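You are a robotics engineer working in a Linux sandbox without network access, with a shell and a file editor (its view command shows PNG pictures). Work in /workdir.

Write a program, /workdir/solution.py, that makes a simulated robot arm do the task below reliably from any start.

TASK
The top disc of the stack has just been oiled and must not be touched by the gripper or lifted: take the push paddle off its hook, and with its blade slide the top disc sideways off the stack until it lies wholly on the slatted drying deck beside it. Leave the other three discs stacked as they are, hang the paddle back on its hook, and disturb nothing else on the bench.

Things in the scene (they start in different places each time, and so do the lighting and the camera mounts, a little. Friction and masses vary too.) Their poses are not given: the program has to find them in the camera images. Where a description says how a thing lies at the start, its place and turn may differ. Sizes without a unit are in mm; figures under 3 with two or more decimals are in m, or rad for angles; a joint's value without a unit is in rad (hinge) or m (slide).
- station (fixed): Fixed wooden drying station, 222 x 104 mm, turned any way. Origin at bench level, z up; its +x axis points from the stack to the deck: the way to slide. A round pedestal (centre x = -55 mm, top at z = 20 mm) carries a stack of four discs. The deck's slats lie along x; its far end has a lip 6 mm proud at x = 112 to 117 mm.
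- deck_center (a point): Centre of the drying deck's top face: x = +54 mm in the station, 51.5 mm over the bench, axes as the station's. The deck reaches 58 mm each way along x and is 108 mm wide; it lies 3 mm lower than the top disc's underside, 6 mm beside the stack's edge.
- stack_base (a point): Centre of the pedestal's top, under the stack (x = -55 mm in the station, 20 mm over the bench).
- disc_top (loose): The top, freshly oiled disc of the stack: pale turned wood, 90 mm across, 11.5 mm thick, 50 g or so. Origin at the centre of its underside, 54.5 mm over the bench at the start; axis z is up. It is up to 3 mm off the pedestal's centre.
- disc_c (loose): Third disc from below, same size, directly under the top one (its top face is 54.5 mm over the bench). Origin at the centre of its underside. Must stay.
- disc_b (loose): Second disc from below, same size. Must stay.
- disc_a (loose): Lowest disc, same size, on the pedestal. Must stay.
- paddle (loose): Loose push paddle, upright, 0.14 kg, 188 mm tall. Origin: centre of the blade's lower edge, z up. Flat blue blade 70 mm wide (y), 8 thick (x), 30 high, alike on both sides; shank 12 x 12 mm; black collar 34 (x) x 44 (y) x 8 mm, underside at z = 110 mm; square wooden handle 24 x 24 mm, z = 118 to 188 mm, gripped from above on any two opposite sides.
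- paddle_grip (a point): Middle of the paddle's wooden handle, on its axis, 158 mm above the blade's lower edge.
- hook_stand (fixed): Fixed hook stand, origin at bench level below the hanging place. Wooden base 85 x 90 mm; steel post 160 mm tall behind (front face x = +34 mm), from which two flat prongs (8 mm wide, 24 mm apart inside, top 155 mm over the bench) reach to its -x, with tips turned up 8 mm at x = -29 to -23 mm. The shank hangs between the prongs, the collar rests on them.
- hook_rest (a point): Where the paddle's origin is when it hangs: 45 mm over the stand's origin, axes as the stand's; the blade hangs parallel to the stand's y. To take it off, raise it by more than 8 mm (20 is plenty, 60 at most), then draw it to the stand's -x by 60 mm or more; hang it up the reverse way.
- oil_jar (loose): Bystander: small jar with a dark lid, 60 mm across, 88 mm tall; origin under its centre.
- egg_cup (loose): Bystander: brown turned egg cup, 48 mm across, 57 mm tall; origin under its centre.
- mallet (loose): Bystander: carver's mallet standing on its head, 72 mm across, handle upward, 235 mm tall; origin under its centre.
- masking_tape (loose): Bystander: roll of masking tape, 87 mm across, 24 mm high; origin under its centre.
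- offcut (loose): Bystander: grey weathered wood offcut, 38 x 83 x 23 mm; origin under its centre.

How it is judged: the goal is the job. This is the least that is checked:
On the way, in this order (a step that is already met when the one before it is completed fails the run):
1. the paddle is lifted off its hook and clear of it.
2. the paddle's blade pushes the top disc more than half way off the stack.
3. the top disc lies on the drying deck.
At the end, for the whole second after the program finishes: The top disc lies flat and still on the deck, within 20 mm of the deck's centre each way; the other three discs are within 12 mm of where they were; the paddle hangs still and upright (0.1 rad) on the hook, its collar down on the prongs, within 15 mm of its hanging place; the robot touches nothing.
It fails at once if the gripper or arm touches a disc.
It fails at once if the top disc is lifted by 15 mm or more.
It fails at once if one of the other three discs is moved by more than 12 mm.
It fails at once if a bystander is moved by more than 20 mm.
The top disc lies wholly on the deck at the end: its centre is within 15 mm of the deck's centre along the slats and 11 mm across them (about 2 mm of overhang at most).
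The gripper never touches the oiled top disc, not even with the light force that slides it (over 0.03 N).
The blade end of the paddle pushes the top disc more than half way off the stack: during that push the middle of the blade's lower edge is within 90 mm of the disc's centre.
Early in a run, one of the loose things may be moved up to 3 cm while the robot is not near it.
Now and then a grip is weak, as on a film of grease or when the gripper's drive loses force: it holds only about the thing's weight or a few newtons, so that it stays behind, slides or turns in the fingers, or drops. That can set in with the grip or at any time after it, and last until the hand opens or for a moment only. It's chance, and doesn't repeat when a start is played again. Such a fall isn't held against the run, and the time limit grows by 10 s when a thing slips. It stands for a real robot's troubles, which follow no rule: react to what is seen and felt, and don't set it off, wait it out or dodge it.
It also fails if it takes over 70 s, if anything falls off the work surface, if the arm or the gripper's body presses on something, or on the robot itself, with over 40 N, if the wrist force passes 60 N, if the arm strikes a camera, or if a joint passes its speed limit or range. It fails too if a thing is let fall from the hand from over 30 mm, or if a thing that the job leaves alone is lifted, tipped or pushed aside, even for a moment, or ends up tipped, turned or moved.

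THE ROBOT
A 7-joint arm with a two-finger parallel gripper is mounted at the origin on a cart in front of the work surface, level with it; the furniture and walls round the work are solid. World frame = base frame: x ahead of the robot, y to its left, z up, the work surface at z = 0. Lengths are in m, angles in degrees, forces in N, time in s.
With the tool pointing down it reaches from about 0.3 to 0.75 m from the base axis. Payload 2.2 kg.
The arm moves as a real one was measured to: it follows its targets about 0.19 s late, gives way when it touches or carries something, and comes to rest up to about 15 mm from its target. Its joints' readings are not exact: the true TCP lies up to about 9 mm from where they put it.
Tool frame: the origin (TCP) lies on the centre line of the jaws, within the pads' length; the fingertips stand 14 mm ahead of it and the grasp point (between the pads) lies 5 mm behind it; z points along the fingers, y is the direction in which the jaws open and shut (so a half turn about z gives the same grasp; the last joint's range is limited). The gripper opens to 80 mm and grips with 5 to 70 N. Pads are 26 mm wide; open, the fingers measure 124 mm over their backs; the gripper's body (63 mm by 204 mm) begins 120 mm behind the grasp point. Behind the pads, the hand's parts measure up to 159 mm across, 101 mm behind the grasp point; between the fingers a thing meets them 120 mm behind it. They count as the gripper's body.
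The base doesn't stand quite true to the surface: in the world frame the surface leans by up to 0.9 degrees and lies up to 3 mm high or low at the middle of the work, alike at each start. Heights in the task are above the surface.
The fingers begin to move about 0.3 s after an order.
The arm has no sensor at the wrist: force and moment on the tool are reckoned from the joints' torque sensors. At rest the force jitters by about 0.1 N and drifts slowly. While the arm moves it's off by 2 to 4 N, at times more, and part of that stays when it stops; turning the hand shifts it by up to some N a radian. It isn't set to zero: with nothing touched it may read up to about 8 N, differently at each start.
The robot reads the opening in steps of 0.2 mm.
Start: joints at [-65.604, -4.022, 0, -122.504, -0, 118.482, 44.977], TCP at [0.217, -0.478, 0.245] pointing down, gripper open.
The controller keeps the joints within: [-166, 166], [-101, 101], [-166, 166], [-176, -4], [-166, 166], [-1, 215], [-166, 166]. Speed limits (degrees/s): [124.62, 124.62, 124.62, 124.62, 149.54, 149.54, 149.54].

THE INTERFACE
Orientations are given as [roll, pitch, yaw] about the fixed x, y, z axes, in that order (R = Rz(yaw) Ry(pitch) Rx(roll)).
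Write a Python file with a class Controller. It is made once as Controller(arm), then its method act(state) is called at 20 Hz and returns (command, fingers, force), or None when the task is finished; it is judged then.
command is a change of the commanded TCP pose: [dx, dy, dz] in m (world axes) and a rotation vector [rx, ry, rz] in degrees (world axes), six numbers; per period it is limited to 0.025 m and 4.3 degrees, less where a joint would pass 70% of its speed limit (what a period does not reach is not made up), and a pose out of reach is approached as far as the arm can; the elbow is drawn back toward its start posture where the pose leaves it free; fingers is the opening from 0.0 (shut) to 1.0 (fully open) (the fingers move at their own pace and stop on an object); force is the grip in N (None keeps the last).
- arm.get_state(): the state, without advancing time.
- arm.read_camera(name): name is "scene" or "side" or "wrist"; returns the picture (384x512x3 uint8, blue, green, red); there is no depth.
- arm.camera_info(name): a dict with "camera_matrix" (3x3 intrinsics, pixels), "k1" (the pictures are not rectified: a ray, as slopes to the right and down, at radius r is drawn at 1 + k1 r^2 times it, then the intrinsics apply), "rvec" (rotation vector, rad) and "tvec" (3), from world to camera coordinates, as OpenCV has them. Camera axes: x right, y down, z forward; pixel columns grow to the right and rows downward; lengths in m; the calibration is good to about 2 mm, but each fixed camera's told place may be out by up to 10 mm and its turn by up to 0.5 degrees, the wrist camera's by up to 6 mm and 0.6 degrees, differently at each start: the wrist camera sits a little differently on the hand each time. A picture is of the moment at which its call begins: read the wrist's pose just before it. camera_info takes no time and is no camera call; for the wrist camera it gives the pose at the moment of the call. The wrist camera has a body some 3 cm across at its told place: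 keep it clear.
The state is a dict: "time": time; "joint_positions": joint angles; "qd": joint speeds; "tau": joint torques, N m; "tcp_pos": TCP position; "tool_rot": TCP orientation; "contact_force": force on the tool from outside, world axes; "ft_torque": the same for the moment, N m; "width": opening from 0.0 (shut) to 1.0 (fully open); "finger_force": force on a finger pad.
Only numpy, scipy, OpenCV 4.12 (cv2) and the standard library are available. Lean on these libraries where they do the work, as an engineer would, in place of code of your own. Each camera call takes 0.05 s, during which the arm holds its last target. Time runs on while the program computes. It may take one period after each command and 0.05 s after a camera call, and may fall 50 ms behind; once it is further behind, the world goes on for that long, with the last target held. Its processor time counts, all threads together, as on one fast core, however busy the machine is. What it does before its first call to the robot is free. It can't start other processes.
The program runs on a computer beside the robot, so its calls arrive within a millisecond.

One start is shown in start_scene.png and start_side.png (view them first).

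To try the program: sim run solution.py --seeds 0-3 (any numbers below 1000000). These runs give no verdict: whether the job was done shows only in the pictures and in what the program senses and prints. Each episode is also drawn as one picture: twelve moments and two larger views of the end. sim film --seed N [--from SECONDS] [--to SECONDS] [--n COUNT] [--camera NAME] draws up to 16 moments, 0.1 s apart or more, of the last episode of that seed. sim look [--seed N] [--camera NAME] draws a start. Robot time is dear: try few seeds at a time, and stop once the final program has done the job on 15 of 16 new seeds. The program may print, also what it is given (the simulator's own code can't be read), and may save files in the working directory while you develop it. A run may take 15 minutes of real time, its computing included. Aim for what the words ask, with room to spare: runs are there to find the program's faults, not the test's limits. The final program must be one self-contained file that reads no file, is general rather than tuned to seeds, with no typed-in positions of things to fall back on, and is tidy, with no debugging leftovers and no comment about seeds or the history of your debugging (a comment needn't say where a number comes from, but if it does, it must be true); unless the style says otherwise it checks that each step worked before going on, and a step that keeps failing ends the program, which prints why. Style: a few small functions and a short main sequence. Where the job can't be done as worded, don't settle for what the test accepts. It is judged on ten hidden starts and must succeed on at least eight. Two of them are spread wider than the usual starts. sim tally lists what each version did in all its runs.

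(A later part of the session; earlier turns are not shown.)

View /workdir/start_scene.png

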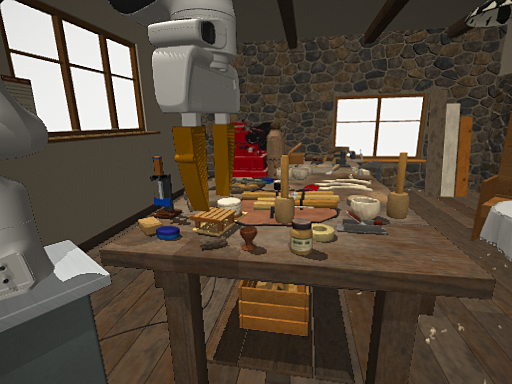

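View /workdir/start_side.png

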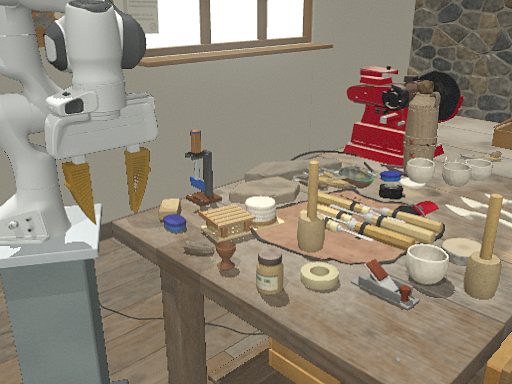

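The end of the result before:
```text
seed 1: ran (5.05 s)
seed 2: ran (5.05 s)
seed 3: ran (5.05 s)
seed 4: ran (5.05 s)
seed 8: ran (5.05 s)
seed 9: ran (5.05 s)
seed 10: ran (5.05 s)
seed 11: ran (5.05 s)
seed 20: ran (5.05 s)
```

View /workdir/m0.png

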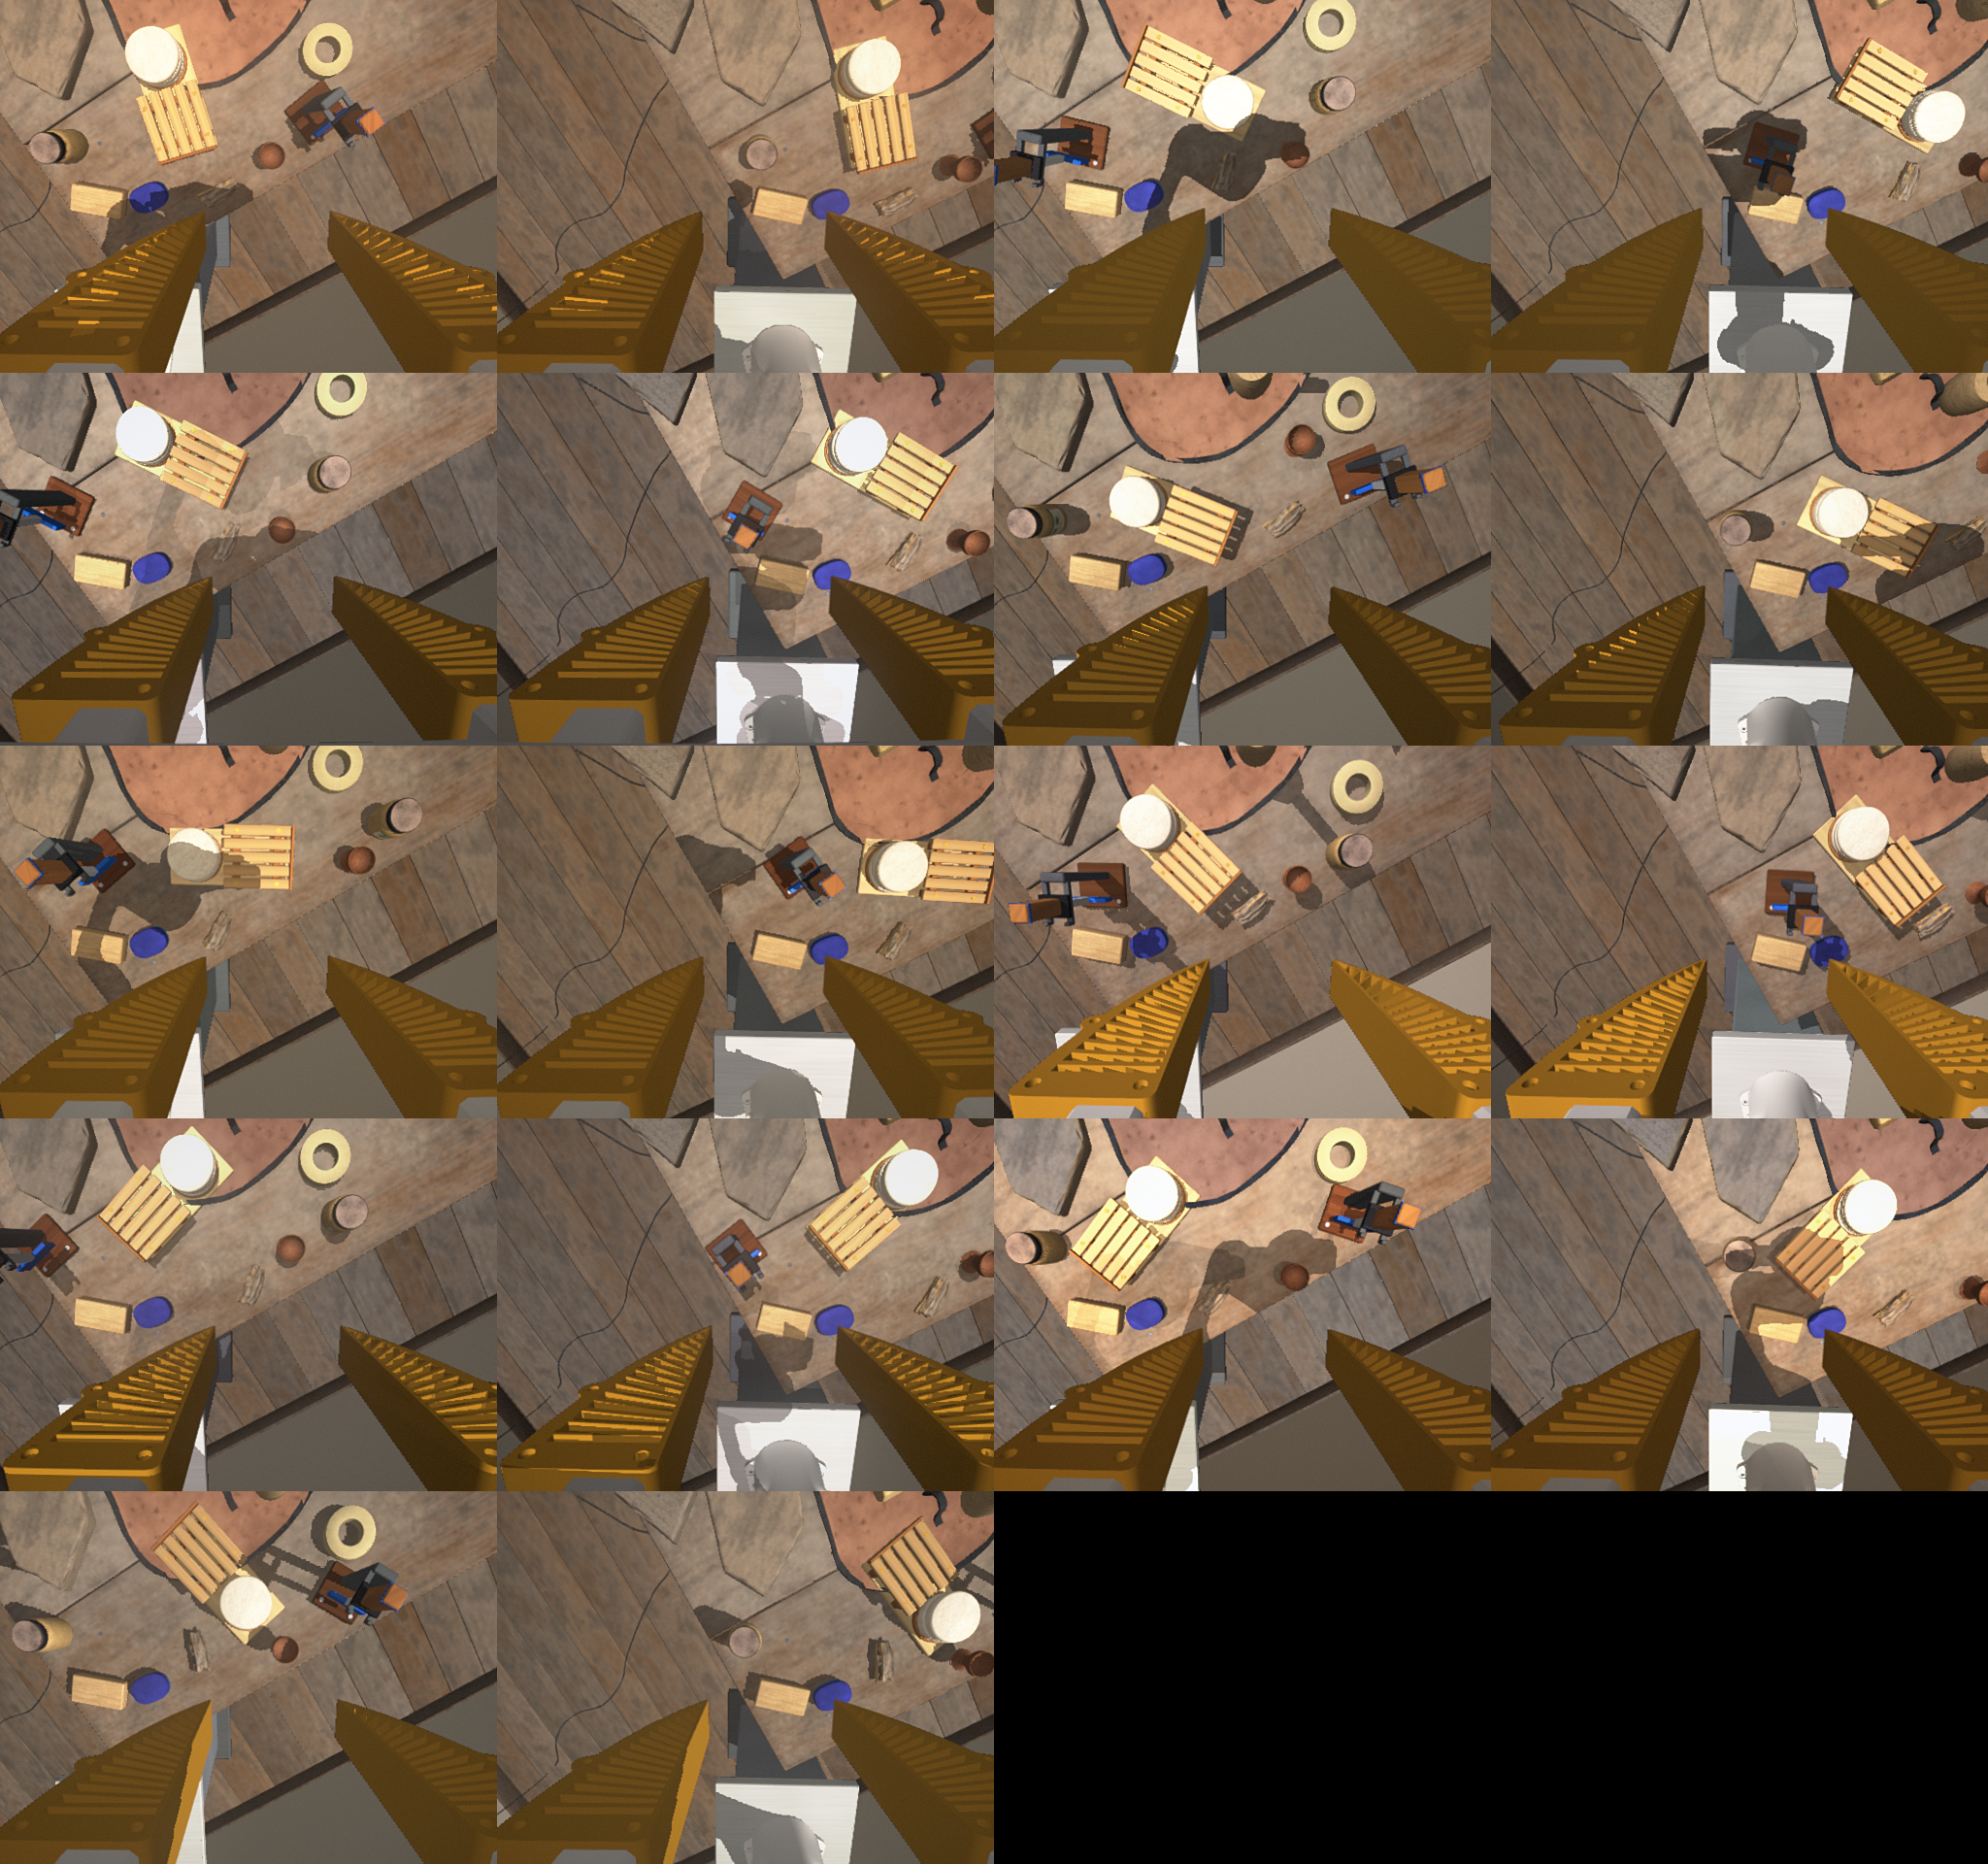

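```bash
cd /workdir; cat > dev/fing.py <<'E'
from dev.u import *
out=[];ims=[]
for f in sorted(glob.glob('data/survey*'))+sorted(glob.glob('data/probe*'))[:1]:
    s,_=pickle.load(open(f,'rb')); c,st,i,im=[x for x in s if x[0]=='wrist'][0]
    T=Rot.from_euler('xyz',st['tool_rot'],degrees=True).as_matrix()
    hsv=cv2.cvtColor(cv2.GaussianBlur(im,(0,0),.7),cv2.COLOR_BGR2HSV)
    m=((hsv[...,1]>150)&(hsv[...,0]>15)&(hsv[...,0]<28)).astype(np.uint8); m[:190]=0; m[:,:130]=0
    ims.append(cv2.resize(np.hstack([im[190:290,160:420],cv2.cvtColor(hsv[190:290,160:420,1],cv2.COLOR_GRAY2BGR)]),None,fx=1.8,fy=1.8))
    n,lab,stt,_=cv2.connectedComponentsWithStats(m); ks=np.argsort(-stt[1:,4])[:2]+1; ks=sorted(ks,key=lambda k:stt[k,0]); row=[]
    def tool(uv,z):
        C,d=ray(i,uv); C=T.T@(C-st['tcp_pos']); d=T.T@d; return C+d*(z-C[2])/d[2]
    for k,sg in zip(ks,(1,-1)):
        M=lab==k; y0=stt[k,1]; ys=np.arange(y0+5,y0+30)
        xs=[(np.where(M[y])[0].max()+.5 if sg>0 else np.where(M[y])[0].min()-.5) for y in ys]; a=np.polyfit(ys,xs,1)
        x0=int(np.polyval(a,y0)); X=x0-sg*np.arange(4,35); Y=[np.where(M[:,x])[0].min()-.5 for x in X]; b=np.polyfit(X,Y,1)
        y=y0
        for _ in range(5): x=np.polyval(a,y); y=np.polyval(b,x)
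        row+=list(tool((x,y),.014)[:2])+list((tool((X[-1],np.polyval(b,X[-1])),-.01)-tool((x,y),.014))[:2])
    out.append(row); print(np.array(row)*1000, i['camera_matrix'][0,0], T.T@(ray(i,(0,0))[0]-st['tcp_pos']))
print(np.mean(out,0)*1000,np.std(out,0)*1000); cv2.imwrite('m0.png',grid(ims,2))
E
python3 -m dev.fing
```

View /workdir/m0.png

```text
[ 10.2999 -45.2987  -0.8525 -15.8839  10.5027  36.5464   0.5255  12.2247] 306.7089490529858 [ 0.0655 -0.0161 -0.1716]
[ 11.8609 -41.4554  -0.6723 -16.2875  12.2441  41.18     0.735   11.8831] 306.7089490529858 [ 0.0655 -0.0161 -0.1716]
[ 14.8968 -41.2213  -0.8154 -15.8101  15.3994  39.6986   0.6761  11.9621] 306.7089490529858 [ 0.0655 -0.0161 -0.1716]
[  8.8033 -39.2464  -0.6163 -16.4222   8.6324  41.4342   0.3638  11.4506] 306.7089490529858 [ 0.0655 -0.0161 -0.1716]
[ 10.389  -44.6574  -0.897  -15.9646  10.9391  35.5458   0.3384  12.644 ] 306.7089490529858 [ 0.0655 -0.0161 -0.1716]
[  8.8115 -37.9878  -0.6166 -16.5718   8.9032  41.7147   0.5834  11.6857] 306.7089490529858 [ 0.0655 -0.0161 -0.1716]
[ 12.1291 -39.5769  -1.1879 -16.5005  12.1527  44.3958   0.8098  11.4668] 306.7089490529858 [ 0.0655 -0.0161 -0.1716]
[ 11.157  -42.3482  -0.1314 -15.9634  10.4123  39.4407   0.3991  12.1409] 306.7089490529858 [ 0.0655 -0.0162 -0.1716]
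[ 12.2673 -41.2133  -1.093  -15.9805  12.5989  41.1956   0.7942  11.8251] 306.7089490529858 [ 0.0655 -0.0161 -0.1716]
[  8.746  -39.3966  -1.0883 -16.2966   9.2296  42.545    1.0314  11.3384] 306.7089490529858 [ 0.0655 -0.0161 -0.1716]
[ 10.9361 -41.2402  -0.7971 -16.1681  11.1014  40.3697   0.6257  11.8621] [1.8534 2.2392 0.2937 0.2639 1.96   2.5382 0.2135 0.3825]
```

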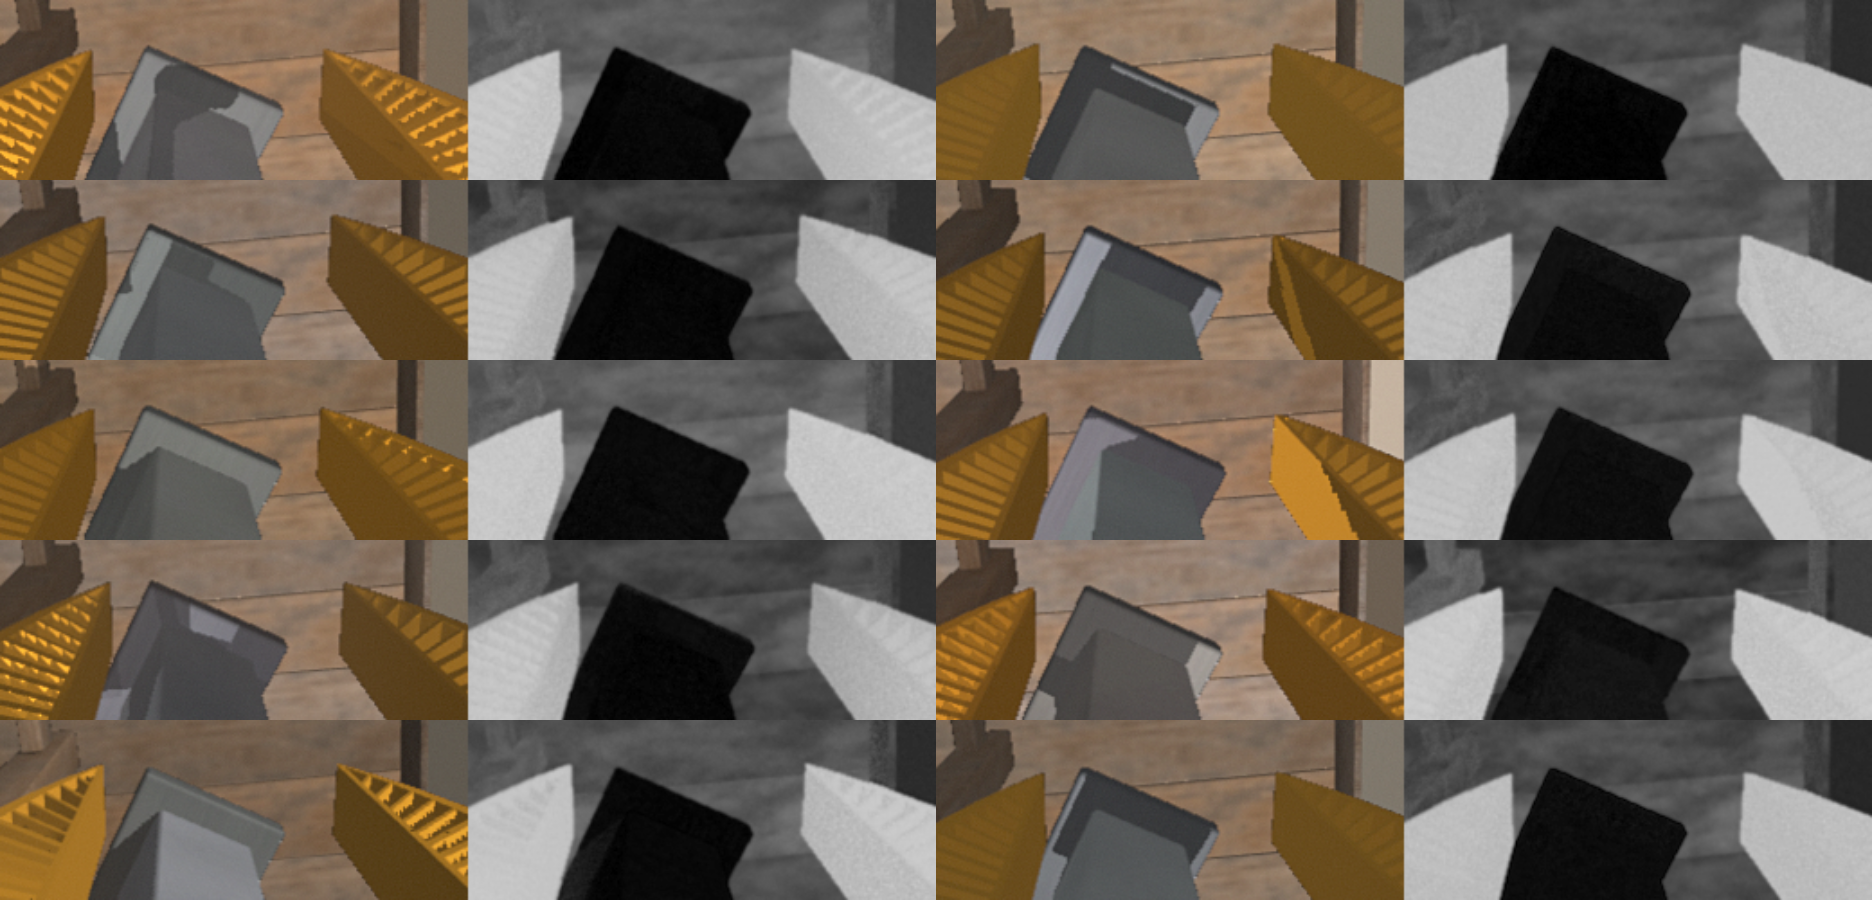

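```bash
cd /workdir; python3 -c "
import numpy as np
C=np.array([65.5,-16.1,-171.6]);n1=np.cross(np.array([10.94,-41.24,14])-C,[-.8,-16.17,-24])*[1,-1,1];n2=np.cross(np.array([11.1,40.37,14])-C,[.63,11.86,-24]);d=np.cross(n1,n2);print(d/d[2]*-24)"
cat > dev/vis.py <<'E'
import itertools

import cv2
import numpy as np
from scipy.optimize import least_squares
from scipy.spatial.transform import Rotation

MM = 1e-3
inv = np.linalg.inv


# ---------------------------------------------------------------- geometry

def frame(position=(0, 0, 0), turn=(0, 0, 0)):
    """4x4 pose from a position and a rotation vector in degrees."""
    pose = np.eye(4)
    pose[:3, :3] = Rotation.from_rotvec(turn, degrees=True).as_matrix()
    pose[:3, 3] = position
    return pose


def shift(x=0, y=0, z=0, yaw=0):
    """Pose from an offset in mm and a turn about z in degrees."""
    return frame(np.array([x, y, z]) * MM, (0, 0, yaw))


def apply(pose, points):
    return points @ pose[:3, :3].T + pose[:3, 3]


def heading(pose):
    return np.degrees(np.arctan2(pose[1, 0], pose[0, 0]))


def difference(a, b):
    """What takes pose b to pose a: offset (m) and rotation vector (degrees), outer axes."""
    turn = Rotation.from_matrix(a[:3, :3] @ b[:3, :3].T).as_rotvec(degrees=True)
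    return np.r_[a[:3, 3] - b[:3, 3], turn]


def moved(pose, step):
    """The inverse of difference()."""
    result = frame(pose[:3, 3] + step[:3], step[3:])
    result[:3, :3] = result[:3, :3] @ pose[:3, :3]
    return result


# ---------------------------------------------------------------- shapes (mm)

def box_lines(box):
    corners = itertools.product(*zip(box[::2], box[1::2]))
    return [(a, b) for a, b in itertools.combinations(corners, 2) if np.not_equal(a, b).sum() == 1]


def top_lines(boxes):
    return [(a, b) for box in boxes for a, b in box_lines(box) if a[2] == b[2] == box[5]]


def circle_lines(x, z, radius=45):
    angles = np.linspace(0, 2 * np.pi, 61)
    ring = np.c_[x + radius * np.cos(angles), radius * np.sin(angles), np.full(61, z)]
    return list(zip(ring, ring[1:]))


class Shape:
    """Points along a thing's edges, and the boxes (x0, x1, y0, y1, z0, z1) that hide them."""

    def __init__(self, lines=(), boxes=(), spacing=3, pivot=0):
        points, tangents = [], []
        for a, b in np.array(lines, float):
            length = np.linalg.norm(b - a)
            count = max(1, int(length / spacing))
            points += list(np.linspace(a, b, 2 * count + 1)[1::2])
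            tangents += [(b - a) / length] * count
        self.points, self.tangents = np.array(points) * MM, np.array(tangents)
        self.boxes = (np.reshape(boxes, (-1, 3, 2)) + [0.2, -0.2]) * MM
        self.pivot = shift(z=pivot)

    def hides(self, pose, eye, points):
        """Which of the points lie behind this shape, seen from the eye."""
        eye, points = apply(inv(pose), eye), apply(inv(pose), points)
        cuts = (self.boxes - eye[:, None]) / ((points - eye)[:, None, :, None] + 1e-12)
        enter, leave = cuts.min(3).max(2), cuts.max(3).min(2)
        return ((enter < leave) & (enter < 1) & (leave > 0)).any(1)


DECK_X, DECK_Z, STACK_X, STACK_Z = 54, 51.5, -55, 54.5
DISC_RADIUS, DISC_THICKNESS = 45, 11.5
REST_Z, GRIP_Z = 45, 142

SLATS = [(-4, 112, y - 9, y + 9, 47, DECK_Z) for y in (-45, -22.5, 0, 22.5, 45)]
LIP = (112, 117, -54, 54, 47, 57.5)
BASE, POST = (-20, 65, -45, 45, 0, 12), (34, 48, -18, 18, 12, 160)
PRONGS = [(-29, 34, y - 4, y + 4, 150, 155) for y in (-16, 16)]
BLADE, SHANK = (-4, 4, -35, 35, 0, 30), (-6, 6, -6, 6, 30, 110)
COLLAR, HANDLE = (-17, 17, -22, 22, 110, 118), (-12, 12, -12, 12, 118, 186)
BAND = (-12.5, 12.5, -12.5, 12.5, 182, 186)

DISC = Shape(circle_lines(0, DISC_THICKNESS))
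DECK = Shape(top_lines(SLATS + [LIP]), SLATS + [LIP], spacing=5)
STATION = Shape(top_lines(SLATS + [LIP]) + 2 * circle_lines(STACK_X, STACK_Z + DISC_THICKNESS))
STAND = Shape(top_lines([BASE, POST] + PRONGS), [BASE, POST] + PRONGS, pivot=155)
PADDLE = Shape(box_lines(BLADE) + box_lines(BAND) + top_lines([COLLAR, HANDLE]),
               [BLADE, SHANK, COLLAR, HANDLE, BAND], spacing=2, pivot=GRIP_Z)
LOADED_STAND = Shape(top_lines([BASE]) + 2 * top_lines(
    [POST, (-17, 17, -22, 22, 155, 163), (-12.5, 12.5, -12.5, 12.5, 163, 232)]))
FINGERTIPS = Shape([((11.5, y, 14), end) for y in (-40.8, 40.8)
                    for end in ((-9, y, 14), (11.5, 1.35 * y, -10))], spacing=1)


# ---------------------------------------------------------------- vision

class View:
    """A picture, the camera's pose, and the (shape, pose) pairs that stand in the way."""

    def __init__(self, image, info, camera, blockers=()):
        self.image, self.camera, self.blockers = image.astype(np.float32), camera, list(blockers)
        self.matrix, self.k1 = np.array(info["camera_matrix"]), info["k1"]

    def project(self, points):
        local = apply(inv(self.camera), points)
        slopes = local[..., :2] / local[..., 2:]
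        slopes *= 1 + self.k1 * np.minimum((slopes ** 2).sum(-1, keepdims=True), 3)
        return slopes * self.matrix.diagonal()[:2] + self.matrix[:2, 2]

    def sample(self, pixels):
        return cv2.remap(self.image, pixels.astype(np.float32), None, cv2.INTER_LINEAR,
                         borderMode=cv2.BORDER_REPLICATE)

    def sees(self, points, blockers=()):
        pixels = self.project(points)
        seen = ((pixels > 3) & (pixels < np.array(self.image.shape[1::-1]) - 4)).all(1)
        for shape, pose in [*self.blockers, *blockers]:
            seen &= ~shape.hides(pose, self.camera[:3, 3], points)
        return seen


def edge_directions(image):
    """Per pixel, the edge normal as a doubled-angle vector whose length saturates at 1."""
    level = cv2.GaussianBlur(np.log(image + 8), (0, 0), 0.6)
    gx, gy = (cv2.Sobel(level, -1, *order, scale=1 / 8) for order in ((1, 0), (0, 1)))
    xx, yy, xy = (gx * gx).sum(2), (gy * gy).sum(2), (gx * gy).sum(2)
    return cv2.GaussianBlur(np.dstack([xx - yy, 2 * xy]) / (xx + yy + 0.02)[..., None], (0, 0), 0.7)


def search(view, shape, cell=2.5 * MM, size=(300, 200), half=52):
    """Best upright pose of a shape on the bench in view, as (score, pose)."""
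    origin = view.camera[:2, 3] - np.array(size[::-1]) * cell / 2
    grid = origin + np.dstack(np.meshgrid(*map(np.arange, size[::-1]))) * cell
    levels = np.round(shape.points[:, 2], 4)
    fields = {}
    for z in np.unique(levels):
        pixels = view.project(np.dstack([grid, np.full(size, z)]))
        inside = ((pixels > 0) & (pixels < view.image.shape[1::-1])).all(2, keepdims=True)
        fields[z] = edge_directions(view.sample(pixels)) * inside
    best = (-1, None)
    for yaw in range(0, 360, 4):
        turn = shift(yaw=yaw)
        cells = np.rint(apply(turn, shape.points)[:, :2] / cell).astype(int) + half
        angle = 2 * np.arctan2(*apply(turn, shape.tangents)[:, 1::-1].T)
        normals = -np.c_[np.cos(angle), np.sin(angle)]
        score = 0
        for z, field in fields.items():
            kernel = np.zeros((2 * half + 1, 2 * half + 1, 2), np.float32)
            np.add.at(kernel, tuple(cells[levels == z, ::-1].T), normals[levels == z])
            score = score + cv2.matchTemplate(field, kernel, cv2.TM_CCORR) / len(levels)
        _, peak, _, corner = cv2.minMaxLoc(score)
        if peak > best[0]:
            best = (peak, frame([*(origin + (np.array(corner) + half) * cell), 0], (0, 0, yaw)))
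    return best


def match_edges(view, shape, pose, reach):
    """Look along each visible edge's normal, up to reach pixels, for the picture's edge."""
    seen = view.sees(apply(pose, shape.points), [(shape, pose)])
    points = shape.points[seen]
    pixels = view.project(apply(pose, points))
    along = view.project(apply(pose, points + shape.tangents[seen] * MM)) - pixels
    along /= np.linalg.norm(along, axis=1, keepdims=True) + 1e-9
    normals = along[:, ::-1] * [1, -1]
    steps = np.arange(-reach - 1, reach + 1.1, 0.5)
    rays = pixels[:, None] + steps[:, None] * normals[:, None]
    profile = sum(view.sample(rays + k * along[:, None]) for k in (-1, 0, 1)) / 3
    slope = np.linalg.norm(profile[:, 2:] - profile[:, :-2], axis=2)
    slope /= profile.mean((1, 2))[:, None] + 15
    left, middle, right = slope[:, :-2], slope[:, 1:-1], slope[:, 2:]
    offsets = steps[2:-2] + 0.25 * (right - left) / np.maximum(2 * middle - left - right, 1e-6)
    merit = np.sqrt(middle) * (middle >= np.maximum(left, right)) / (1 + (steps[2:-2] / reach) ** 2)
    pick = np.arange(len(points)), merit.argmax(1)
    strength = np.clip(middle[pick] / 0.15, 0, 1) * (merit[pick] > 0)
    offsets = np.clip(offsets[pick], -reach, reach)
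    return points, pixels + offsets[:, None] * normals, normals, strength


def fit(view, shape, guess, spread, reaches=(8, 5, 3, 2)):
    """Refine a pose on the picture's edges; spread is its uncertainty (3 x mm, 3 x degrees).

    Returns the pose and the share of the shape's visible edges that the picture bears out."""
    spread = np.array(spread) * [MM, MM, MM, 1, 1, 1]
    anchor, back = guess @ shape.pivot, inv(shape.pivot)

    def place(x):
        return anchor @ frame(*np.split(x * spread, 2)) @ back

    def misses(x):
        return ((view.project(apply(place(x), points)) - found) * normals).sum(1)

    def residuals(x):
        miss = misses(x)
        return np.r_[0.5 * strength * miss / np.sqrt(1 + (3 * miss / reach) ** 2), x]

    x = np.zeros(6)
    for reach in reaches:
        if view.sees(apply(place(x), shape.points), [(shape, place(x))]).sum() < 10:
            return guess, 0.0
        points, found, normals, strength = match_edges(view, shape, place(x), reach)
        x = least_squares(residuals, x, max_nfev=5).x
    return place(x), np.mean(strength * (abs(misses(x)) < 1))


def camera_on_hand(image, info, tool):
    """The wrist camera's pose in the tool frame, corrected on the open fingers' tips."""
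    told = inv(tool) @ inv(frame(info["tvec"], np.degrees(info["rvec"])))
    saturation = cv2.cvtColor(image, cv2.COLOR_BGR2HSV)[..., 1]
    view = View(cv2.merge([np.clip(saturation, 120, 190) - 120] * 3), info, told)
    error, support = fit(view, FINGERTIPS, np.eye(4), (5, 5, 5, .01, .01, .3), (18, 12, 5, 2))
    return inv(error) @ told if support > 0.7 else told
E
cat > dev/t1.py <<'E'
from dev.u import *
from dev.vis import *
import time
cv2.setNumThreads(1)
def tool(st):
    T=np.eye(4); T[:3,:3]=Rot.from_euler('xyz',st['tool_rot'],degrees=True).as_matrix(); T[:3,3]=st['tcp_pos']; return T
def draw(v,items,k=2):
    im=cv2.resize(v.image.astype(np.uint8),None,fx=k,fy=k,interpolation=cv2.INTER_CUBIC)
    for sh,p in items:
        P=apply(p,sh.points); 
        for q in v.project(P[v.sees(P,[(sh,p)])]): cv2.circle(im,tuple(np.rint((q+.5)*k-.5).astype(int)),1 if k>2 else 0,(0,255,0),-1)
    return im
if __name__=='__main__':
  ims=[]
  for f in sorted(glob.glob('data/survey*')):
    s,_=pickle.load(open(f,'rb')); c,st,i,im=s[0]
    E=camera_on_hand(im,i,tool(st)); print('cam',E[:3,3]*1000)
    for c,st,i,im in s[2:]:
        v=View(im,i,tool(st)@E); it=[]
        for sh in (STATION,LOADED_STAND):
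            t=time.process_time(); sc,p=search(v,sh); t1=time.process_time()
            q,su=fit(v,sh,p,(5,5,5,.5,.5,3),(4,3,2)); it.append((sh,q))
            print('   %.2f'%sc,p[:3,3],round(heading(p)),q[:3,3],'%.1f sup %.2f'%(heading(q),su),'t %.2f %.3f'%(t1-t,time.process_time()-t1))
        ims.append(draw(v,it,1)[:260])
  cv2.imwrite('m0.png',grid(ims,4))
E
OMP_NUM_THREADS=1 python3 -m dev.t1
```

View /workdir/m0.png

```text
[ -0.86052977  16.31965176 -24.        ]
cam [  66.7022  -11.8749 -171.5535]
   0.40 [ 0.5527 -0.1372  0.    ] -164 [ 0.5541 -0.1363 -0.0012] -164.7 sup 0.87 t 1.13 0.025
   0.35 [ 0.4977 -0.4197  0.    ] 40 [ 0.4955 -0.4197  0.001 ] 38.8 sup 0.76 t 1.51 0.019
   0.54 [ 0.5572 -0.1398  0.    ] -164 [ 0.5565 -0.1396  0.0015] -164.6 sup 0.87 t 1.11 0.023
   0.18 [ 0.4847 -0.1173  0.    ] 100 [ 0.4842 -0.1165  0.0017] 101.5 sup 0.46 t 1.44 0.018
cam [  64.3348  -16.0248 -169.8016]
   0.47 [ 0.5554 -0.198   0.    ] 64 [ 0.555  -0.1978  0.0007] 63.3 sup 0.86 t 1.05 0.023
   0.23 [ 0.4754 -0.0205  0.    ] 168 [ 0.4744 -0.0206  0.0005] 166.4 sup 0.48 t 1.33 0.015
   0.48 [ 0.6048 -0.1032  0.    ] -116 [ 0.6037 -0.1024  0.0043] -116.4 sup 0.76 t 1.01 0.024
   0.33 [0.4423 0.0393 0.    ] -16 [0.4424 0.0394 0.0003] -15.8 sup 0.76 t 1.40 0.017
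cam [  62.9939  -15.9102 -176.3374]
   0.42 [ 0.5715 -0.1455  0.    ] -116 [ 0.5716 -0.1451 -0.0023] -116.6 sup 0.88 t 1.06 0.023
   0.19 [ 0.5165 -0.1905  0.    ] -28 [ 0.5156 -0.189   0.0021] -26.7 sup 0.50 t 1.40 0.018
   0.61 [ 0.5734 -0.1483  0.    ] -116 [ 0.5748 -0.1468  0.0002] -116.5 sup 0.87 t 1.12 0.021
   0.36 [0.4634 0.0942 0.    ] -32 [ 0.4637  0.0924 -0.    ] -30.2 sup 0.85 t 1.46 0.019
cam [  68.7666  -17.3697 -172.8963]
   0.60 [ 0.4673 -0.1367  0.    ] -112 [ 0.4688 -0.1346 -0.0004] -112.9 sup 0.90 t 1.13 0.023
   0.48 [ 0.5148 -0.4967  0.    ] 20 [ 0.5143 -0.4954  0.001 ] 21.3 sup 0.80 t 1.37 0.017
   0.42 [ 0.4692 -0.1368  0.    ] -112 [ 0.4695 -0.1354  0.0011] -112.9 sup 0.85 t 0.99 0.021
   0.21 [0.4767 0.0657 0.    ] -72 [ 0.4777  0.0654 -0.0002] -71.8 sup 0.41 t 1.29 0.016
cam [  67.5882  -11.9077 -175.3751]
   0.39 [ 0.5185 -0.2371  0.    ] -92 [ 0.519  -0.2386 -0.0008] -92.3 sup 0.88 t 0.97 0.020
   0.26 [ 0.516  -0.3096  0.    ] 180 [ 0.5161 -0.3113 -0.0001] 178.3 sup 0.60 t 1.29 0.017
   0.17 [0.5231 0.0078 0.    ] -48 [0.5221 0.0075 0.0004] -47.4 sup 0.37 t 0.96 0.021
   0.38 [ 0.4981 -0.0147  0.    ] 36 [ 0.4998 -0.0159  0.0001] 36.6 sup 0.77 t 1.28 0.017
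cam [  69.1825  -18.2925 -174.8281]
   0.53 [ 0.5378 -0.1507  0.    ] -136 [ 0.5394 -0.1496 -0.0039] -136.0 sup 0.89 t 0.98 0.020
   0.28 [ 0.4653 -0.2632  0.    ] -140 [ 0.4659 -0.2638  0.002 ] -139.5 sup 0.60 t 1.27 0.016
   0.47 [ 0.5246 -0.1383  0.    ] -136 [ 0.5244 -0.1365  0.0051] -135.8 sup 0.75 t 0.97 0.020
   0.38 [0.4496 0.0017 0.    ] 0 [ 0.4516  0.0012 -0.0006] -1.8 sup 0.79 t 1.29 0.016
cam [  64.2169  -18.6605 -170.4133]
   0.51 [ 0.5803 -0.1329  0.    ] 132 [ 0.5824 -0.1335  0.0024] 134.0 sup 0.84 t 0.99 0.020
   0.19 [ 0.5928 -0.3654  0.    ] 44 [ 0.5938 -0.3649 -0.0004] 44.0 sup 0.39 t 1.30 0.016
   0.46 [ 0.5821 -0.1355  0.    ] 132 [ 0.5825 -0.1338  0.0045] 133.4 sup 0.86 t 1.00 0.021
   0.34 [0.4746 0.1045 0.    ] 36 [0.4769 0.1011 0.    ] 37.9 sup 0.79 t 1.30 0.017
cam [  66.1274  -14.478  -170.8672]
   0.59 [ 0.5346 -0.0896  0.    ] 136 [ 0.5342 -0.0866 -0.0041] 137.6 sup 0.88 t 1.01 0.021
   0.39 [ 0.5246 -0.4671  0.    ] -16 [ 0.5232 -0.4649  0.0026] -17.7 sup 0.75 t 1.30 0.016
   0.52 [ 0.5341 -0.0897  0.    ] 136 [ 0.534  -0.0887  0.0027] 137.3 sup 0.92 t 0.97 0.021
   0.22 [ 0.4841 -0.0422  0.    ] 52 [ 0.4833 -0.0408 -0.0013] 49.0 sup 0.51 t 1.28 0.016
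cam [  64.3422  -16.2484 -170.4938]
   0.48 [ 0.5529 -0.2328  0.    ] 44 [ 0.5529 -0.2311 -0.0013] 41.9 sup 0.88 t 0.96 0.019
   0.33 [ 0.5104 -0.4403  0.    ] -32 [ 0.5103 -0.4395  0.0035] -30.5 sup 0.70 t 1.25 0.016
   0.43 [ 0.6198 -0.1455  0.    ] -136 [ 0.6194 -0.1446  0.0021] -137.9 sup 0.71 t 0.97 0.020
   0.24 [ 0.5598 -0.148   0.    ] -48 [ 0.5595 -0.1489  0.0009] -48.0 sup 0.53 t 1.26 0.016
```

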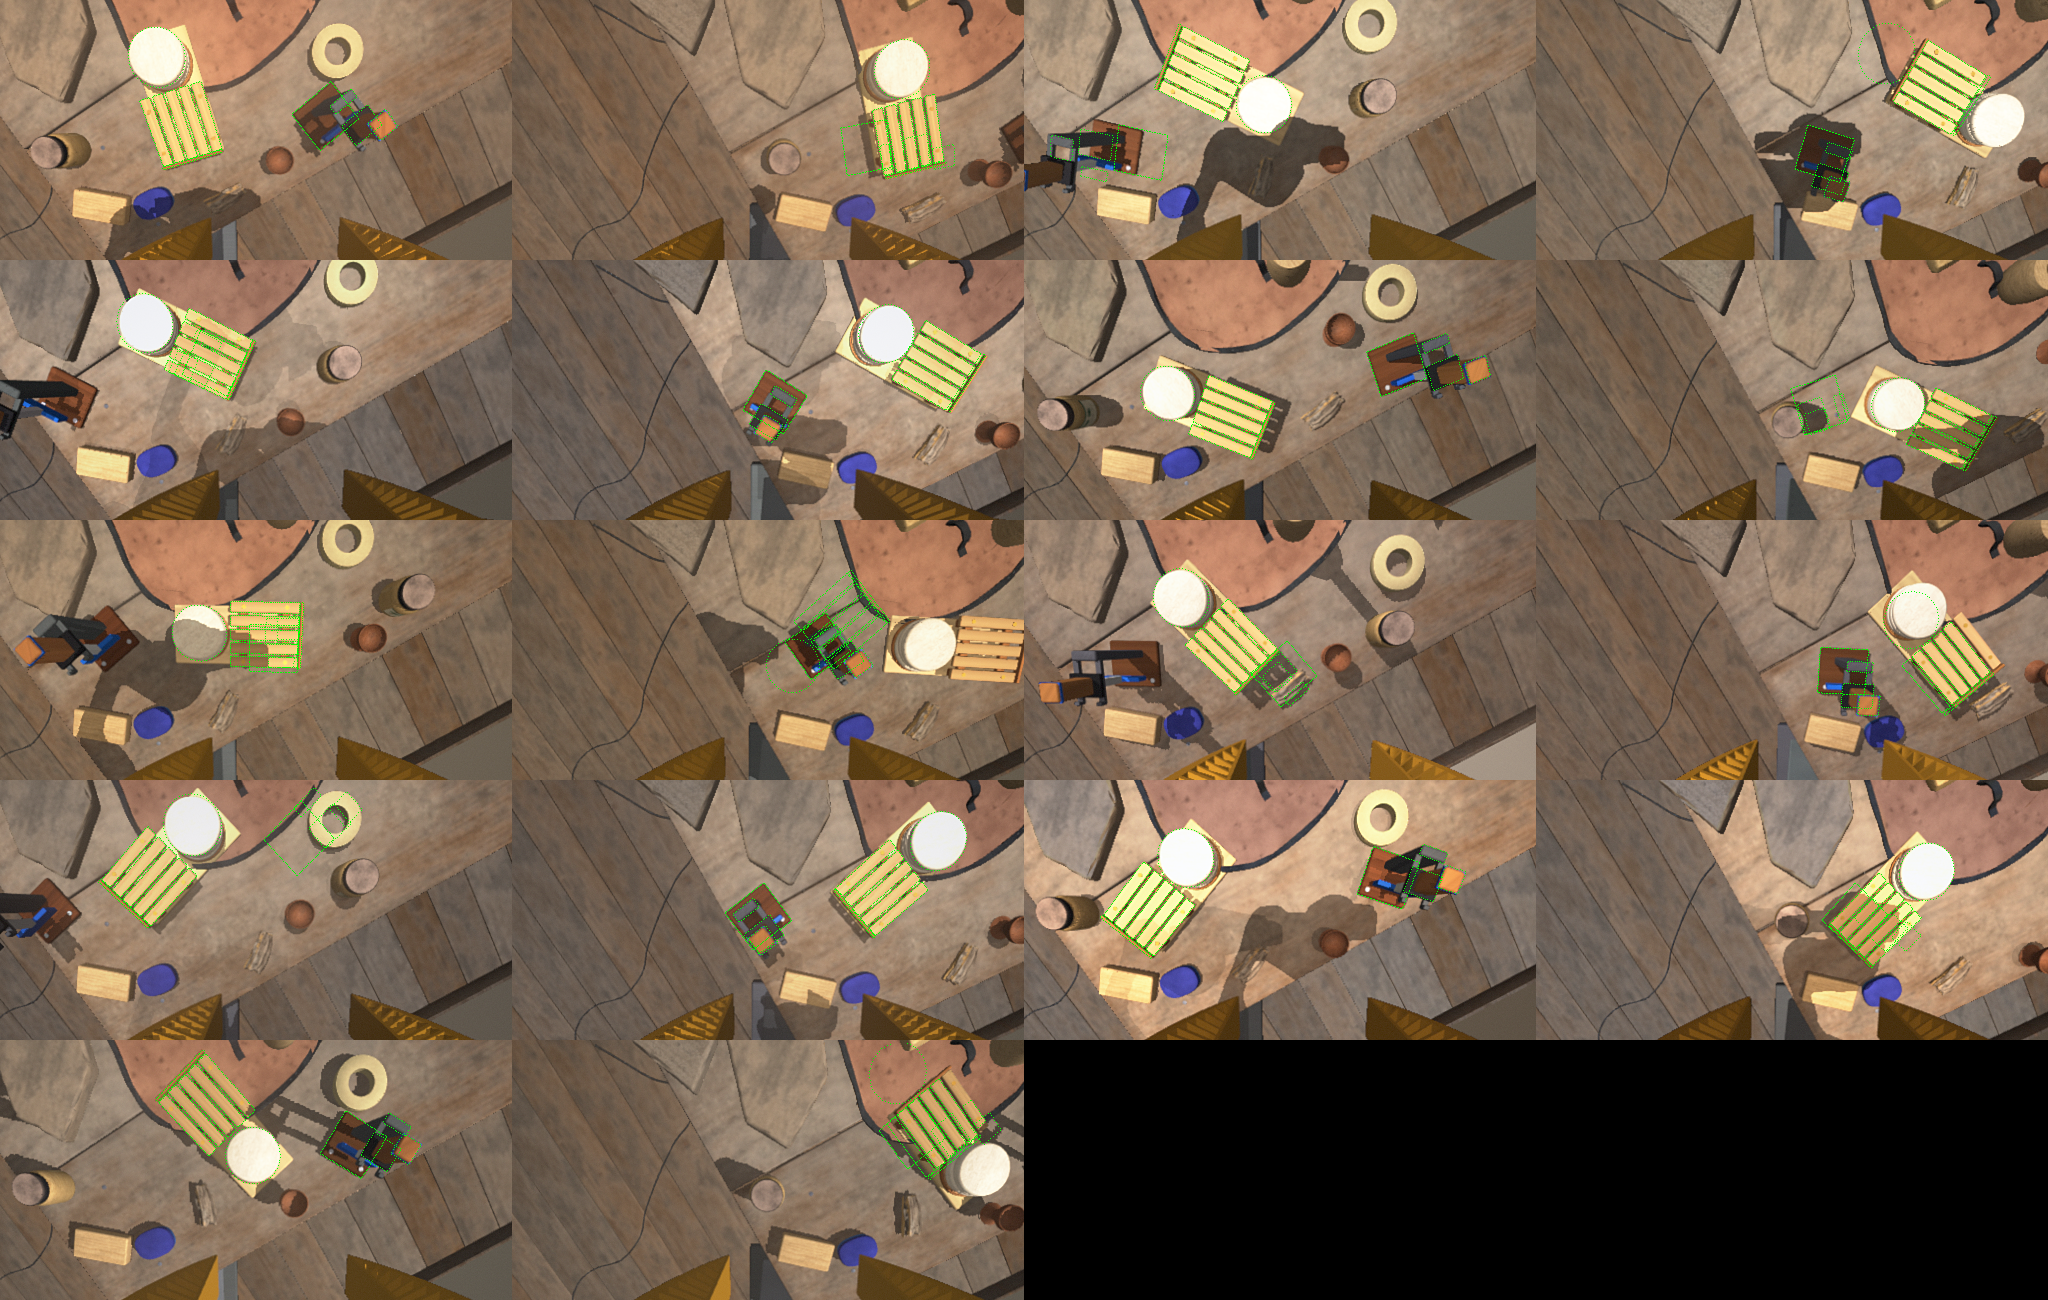

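```bash
cd /workdir; python3 - <<'E'
s=open('dev/vis.py').read()
a=s.index('def search('); b=s.index('def match_edges')
s=s[:a]+'''def search(view, outline, tints, cell=3 * MM, size=(200, 300)):
    """Best pose of an upright thing on the bench in view, as (score, pose).

    The picture is rectified at each height of the outline and correlated with its edge
    directions and with its tints: points (x, y, z, +1 if wood-coloured or -1 if neutral)."""
    origin = view.camera[:2, 3] - np.array(size) * cell / 2
    grid = origin + np.dstack(np.indices(size)) * cell
    tints = np.array(tints, float)
    points = np.r_[outline.points, tints[:, :3] * MM]
    heights, level = np.unique(points[:, 2].round(4), return_inverse=True)
    fields = []
    for z in heights:
        pixels = view.project(np.dstack([grid, np.full(size, z)]))
        inside = ((pixels > 0) & (pixels < view.image.shape[1::-1])).all(2, keepdims=True)
        fields.append(features(view.sample(pixels)) * inside)
    spectra = fft.rfft2(np.moveaxis(fields, 3, 1))
    edges = len(outline.points)
    weights = np.zeros((len(points), 3), np.float32)
    weights[edges:, 2] = 0.3 * tints[:, 3] / len(tints)
    best = (-np.inf, None)
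    for yaw in range(0, 360, 6):
        angle = 2 * (np.arctan2(outline.tangents[:, 1], outline.tangents[:, 0]) + np.radians(yaw))
        weights[:edges, :2] = np.c_[np.cos(angle), -np.sin(angle)] / edges
        i, j, _ = np.rint(-apply(shift(yaw=yaw), points) / cell).astype(int).T
        kernels = np.zeros((len(heights), 3, *size), np.float32)
        np.add.at(kernels, (level, slice(None), i, j), weights)
        score = fft.irfft2((spectra * fft.rfft2(kernels)).sum((0, 1)))
        if score.max() > best[0]:
            best = (score.max(), frame([*grid.reshape(-1, 2)[score.argmax()], 0], (0, 0, yaw)))
    return best


'''+s[b:]
a=s.index('def edge_directions('); b=s.index('def search')
s=s[:a]+'''def features(image):
    """Per pixel, and little changed by shade: the edge direction (doubled angle) and warmth."""
    level = np.log(image + 8)
    gx, gy = (cv2.Sobel(level, -1, *order, scale=1 / 8) for order in ((1, 0), (0, 1)))
    xx, yy, xy = (gx * gx).sum(2), (gy * gy).sum(2), (gx * gy).sum(2)
    energy = xx + yy + 0.02
    warmth = np.clip(3 * (level[..., 2] - level[..., 0] - 0.35), -1, 1)
    return cv2.GaussianBlur(np.dstack([(xx - yy) / energy, 2 * xy / energy, warmth]), (0, 0), 0.6)


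'''+s[b:]
s=s.replace('from scipy.optimize','from scipy import fft\nfrom scipy.optimize')
s=s.replace('''STATION = Shape(top_lines(SLATS + [LIP]) + 2 * circle_lines(STACK_X, STACK_Z + DISC_THICKNESS))
''','''STATION = Shape(top_lines(SLATS) + 2 * circle_lines(STACK_X, 66))
STATION_TINTS = [(x + dx, y, z, tint) for x, z, tint in ((STACK_X, 66, -1), (DECK_X, DECK_Z, 1))
                 for dx in (-30, 0, 30) for y in (-22, 0, 22)]
''')
s=s.replace('''(-17, 17, -22, 22, 155, 163), (-12.5, 12.5, -12.5, 12.5, 163, 232)]))
''','''(-17, 17, -22, 22, 155, 160), (-12.5, 12.5, -12.5, 12.5, 160, 232)]))
STAND_TINTS = [point for s in (-1, 1) for point in (
    (5, 5 * s, 232, 1), (-5, 5 * s, 232, 1), (57, 37 * s, 12, 1), (25, 37 * s, 12, 1),
    (41, 4 * s, 160, -1), (41, 12 * s, 160, -1), (12, 18 * s, 160, -1), (-12, 18 * s, 160, -1))]
''')
s=s.replace("(11.5, 1.35 * y, -10)","(10.6, 1.4 * y, -10)")
open('dev/vis.py','w').write(s)
s=open('dev/t1.py').read()
s=s.replace('for sh in (STATION,LOADED_STAND)','for sh,ti in ((STATION,STATION_TINTS),(LOADED_STAND,STAND_TINTS))').replace('search(v,sh)','search(v,sh,ti)')
open('dev/t1.py','w').write(s)
E
OMP_NUM_THREADS=1 python3 -m dev.t1
```

```text
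cam [  66.6452  -11.8526 -171.5616]
   0.62 [ 0.5551 -0.1382  0.    ] -168 [ 0.5542 -0.1368 -0.0012] -165.2 sup 0.86 t 0.09 0.019
   0.53 [ 0.4951 -0.4202  0.    ] 36 [ 0.4949 -0.4191  0.0026] 37.9 sup 0.76 t 0.13 0.016
   0.77 [ 0.5566 -0.1383  0.    ] -162 [ 0.5555 -0.1388  0.0037] -164.6 sup 0.90 t 0.09 0.019
   0.26 [ 0.3826 -0.0543  0.    ] 48 [ 0.3826 -0.0545  0.0008] 48.4 sup 0.30 t 0.13 0.016
cam [  64.2703  -16.0025 -169.8266]
   0.61 [ 0.5528 -0.197   0.    ] 60 [ 0.5547 -0.1977  0.0004] 63.0 sup 0.86 t 0.09 0.018
   0.52 [0.4418 0.037  0.    ] -12 [0.4419 0.034  0.0032] -14.9 sup 0.78 t 0.13 0.015
   0.76 [ 0.5572 -0.2032  0.    ] 66 [ 0.5553 -0.2001  0.0032] 63.6 sup 0.91 t 0.09 0.018
   0.57 [0.4402 0.0398 0.    ] -18 [0.4422 0.0394 0.    ] -15.9 sup 0.79 t 0.13 0.016
cam [  62.8947  -15.8961 -176.3317]
   0.65 [ 0.5694 -0.146   0.    ] -114 [ 0.5713 -0.1451 -0.003 ] -116.4 sup 0.86 t 0.09 0.018
   0.47 [0.4614 0.088  0.    ] -30 [0.4614 0.0855 0.0028] -29.8 sup 0.78 t 0.13 0.014
   0.79 [ 0.5738 -0.1463  0.    ] -114 [ 0.5729 -0.1469  0.0039] -116.4 sup 0.92 t 0.09 0.018
   0.65 [0.4628 0.0937 0.    ] -30 [0.4635 0.0923 0.0001] -30.0 sup 0.86 t 0.13 0.015
cam [  68.7208  -17.36   -172.8988]
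   0.85 [ 0.4703 -0.1357  0.    ] -114 [ 0.469  -0.1344 -0.0002] -113.0 sup 0.88 t 0.09 0.018
   0.70 [ 0.5153 -0.4957  0.    ] 18 [ 0.514  -0.4952  0.0009] 20.9 sup 0.71 t 0.13 0.016
   0.71 [ 0.4686 -0.1388  0.    ] -114 [ 0.4679 -0.1384  0.0013] -112.9 sup 0.87 t 0.09 0.018
   0.31 [ 0.4956 -0.0698  0.    ] 78 [ 0.4951 -0.0701  0.0006] 78.1 sup 0.26 t 0.13 0.016
cam [  67.5179  -11.8945 -175.3555]
   0.57 [ 0.517  -0.2401  0.    ] -90 [ 0.5188 -0.2387 -0.0008] -92.3 sup 0.87 t 0.09 0.018
   0.56 [ 0.499  -0.0151  0.    ] 36 [ 0.499  -0.0193  0.003 ] 37.0 sup 0.79 t 0.13 0.016
   0.73 [ 0.5185 -0.2402  0.    ] -90 [ 0.5196 -0.24    0.0041] -92.3 sup 0.90 t 0.09 0.018
   0.61 [ 0.5005 -0.0152  0.    ] 36 [ 0.4999 -0.0159  0.0001] 36.7 sup 0.76 t 0.12 0.016
cam [  69.1319  -18.2724 -174.8331]
   0.72 [ 0.5397 -0.1527  0.    ] -138 [ 0.5397 -0.1499 -0.003 ] -136.3 sup 0.88 t 0.09 0.018
   0.60 [0.4527 0.0033 0.    ] -6 [0.4508 0.0019 0.0007] -3.3 sup 0.67 t 0.12 0.015
   0.80 [ 0.541  -0.1558  0.    ] -138 [ 0.5407 -0.151   0.0076] -135.9 sup 0.89 t 0.09 0.018
   0.59 [0.451  0.0032 0.    ] -6 [ 0.4514  0.0016 -0.0004] -2.5 sup 0.78 t 0.12 0.015
cam [  64.1441  -18.6399 -170.41  ]
   0.80 [ 0.5827 -0.1344  0.    ] 132 [ 0.5825 -0.1337  0.0024] 133.9 sup 0.84 t 0.09 0.018
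   0.30 [ 0.6157 -0.1884  0.    ] -144 [ 0.6165 -0.1893  0.0014] -145.2 sup 0.20 t 0.12 0.016
   0.73 [ 0.584  -0.1376  0.    ] 132 [ 0.5827 -0.1347  0.003 ] 133.4 sup 0.84 t 0.09 0.018
   0.61 [0.473  0.1054 0.    ] 36 [0.4749 0.1036 0.0008] 36.9 sup 0.61 t 0.12 0.015
cam [  66.0342  -14.4772 -170.8858]
   0.79 [ 0.5335 -0.0876  0.    ] 138 [ 0.5341 -0.0865 -0.0042] 137.6 sup 0.92 t 0.09 0.018
   0.59 [ 0.5245 -0.4656  0.    ] -18 [ 0.5234 -0.4642  0.0027] -18.9 sup 0.77 t 0.12 0.015
   0.87 [ 0.535  -0.0907  0.    ] 138 [ 0.534  -0.089   0.0021] 137.3 sup 0.92 t 0.09 0.018
   0.33 [ 0.565  -0.1057  0.    ] 120 [ 0.5639 -0.1069  0.0009] 120.5 sup 0.28 t 0.12 0.015
cam [  64.2748  -16.2223 -170.5121]
   0.80 [ 0.5528 -0.2328  0.    ] 42 [ 0.5529 -0.231  -0.0002] 41.8 sup 0.91 t 0.09 0.018
   0.57 [ 0.5108 -0.4428  0.    ] -30 [ 0.5103 -0.4401  0.0032] -30.1 sup 0.75 t 0.12 0.016
   0.94 [ 0.5542 -0.236   0.    ] 42 [ 0.5539 -0.2341  0.0016] 42.0 sup 0.88 t 0.09 0.018
   0.31 [ 0.5632 -0.239   0.    ] 42 [ 0.5623 -0.2385  0.0008] 44.2 sup 0.46 t 0.12 0.014
```

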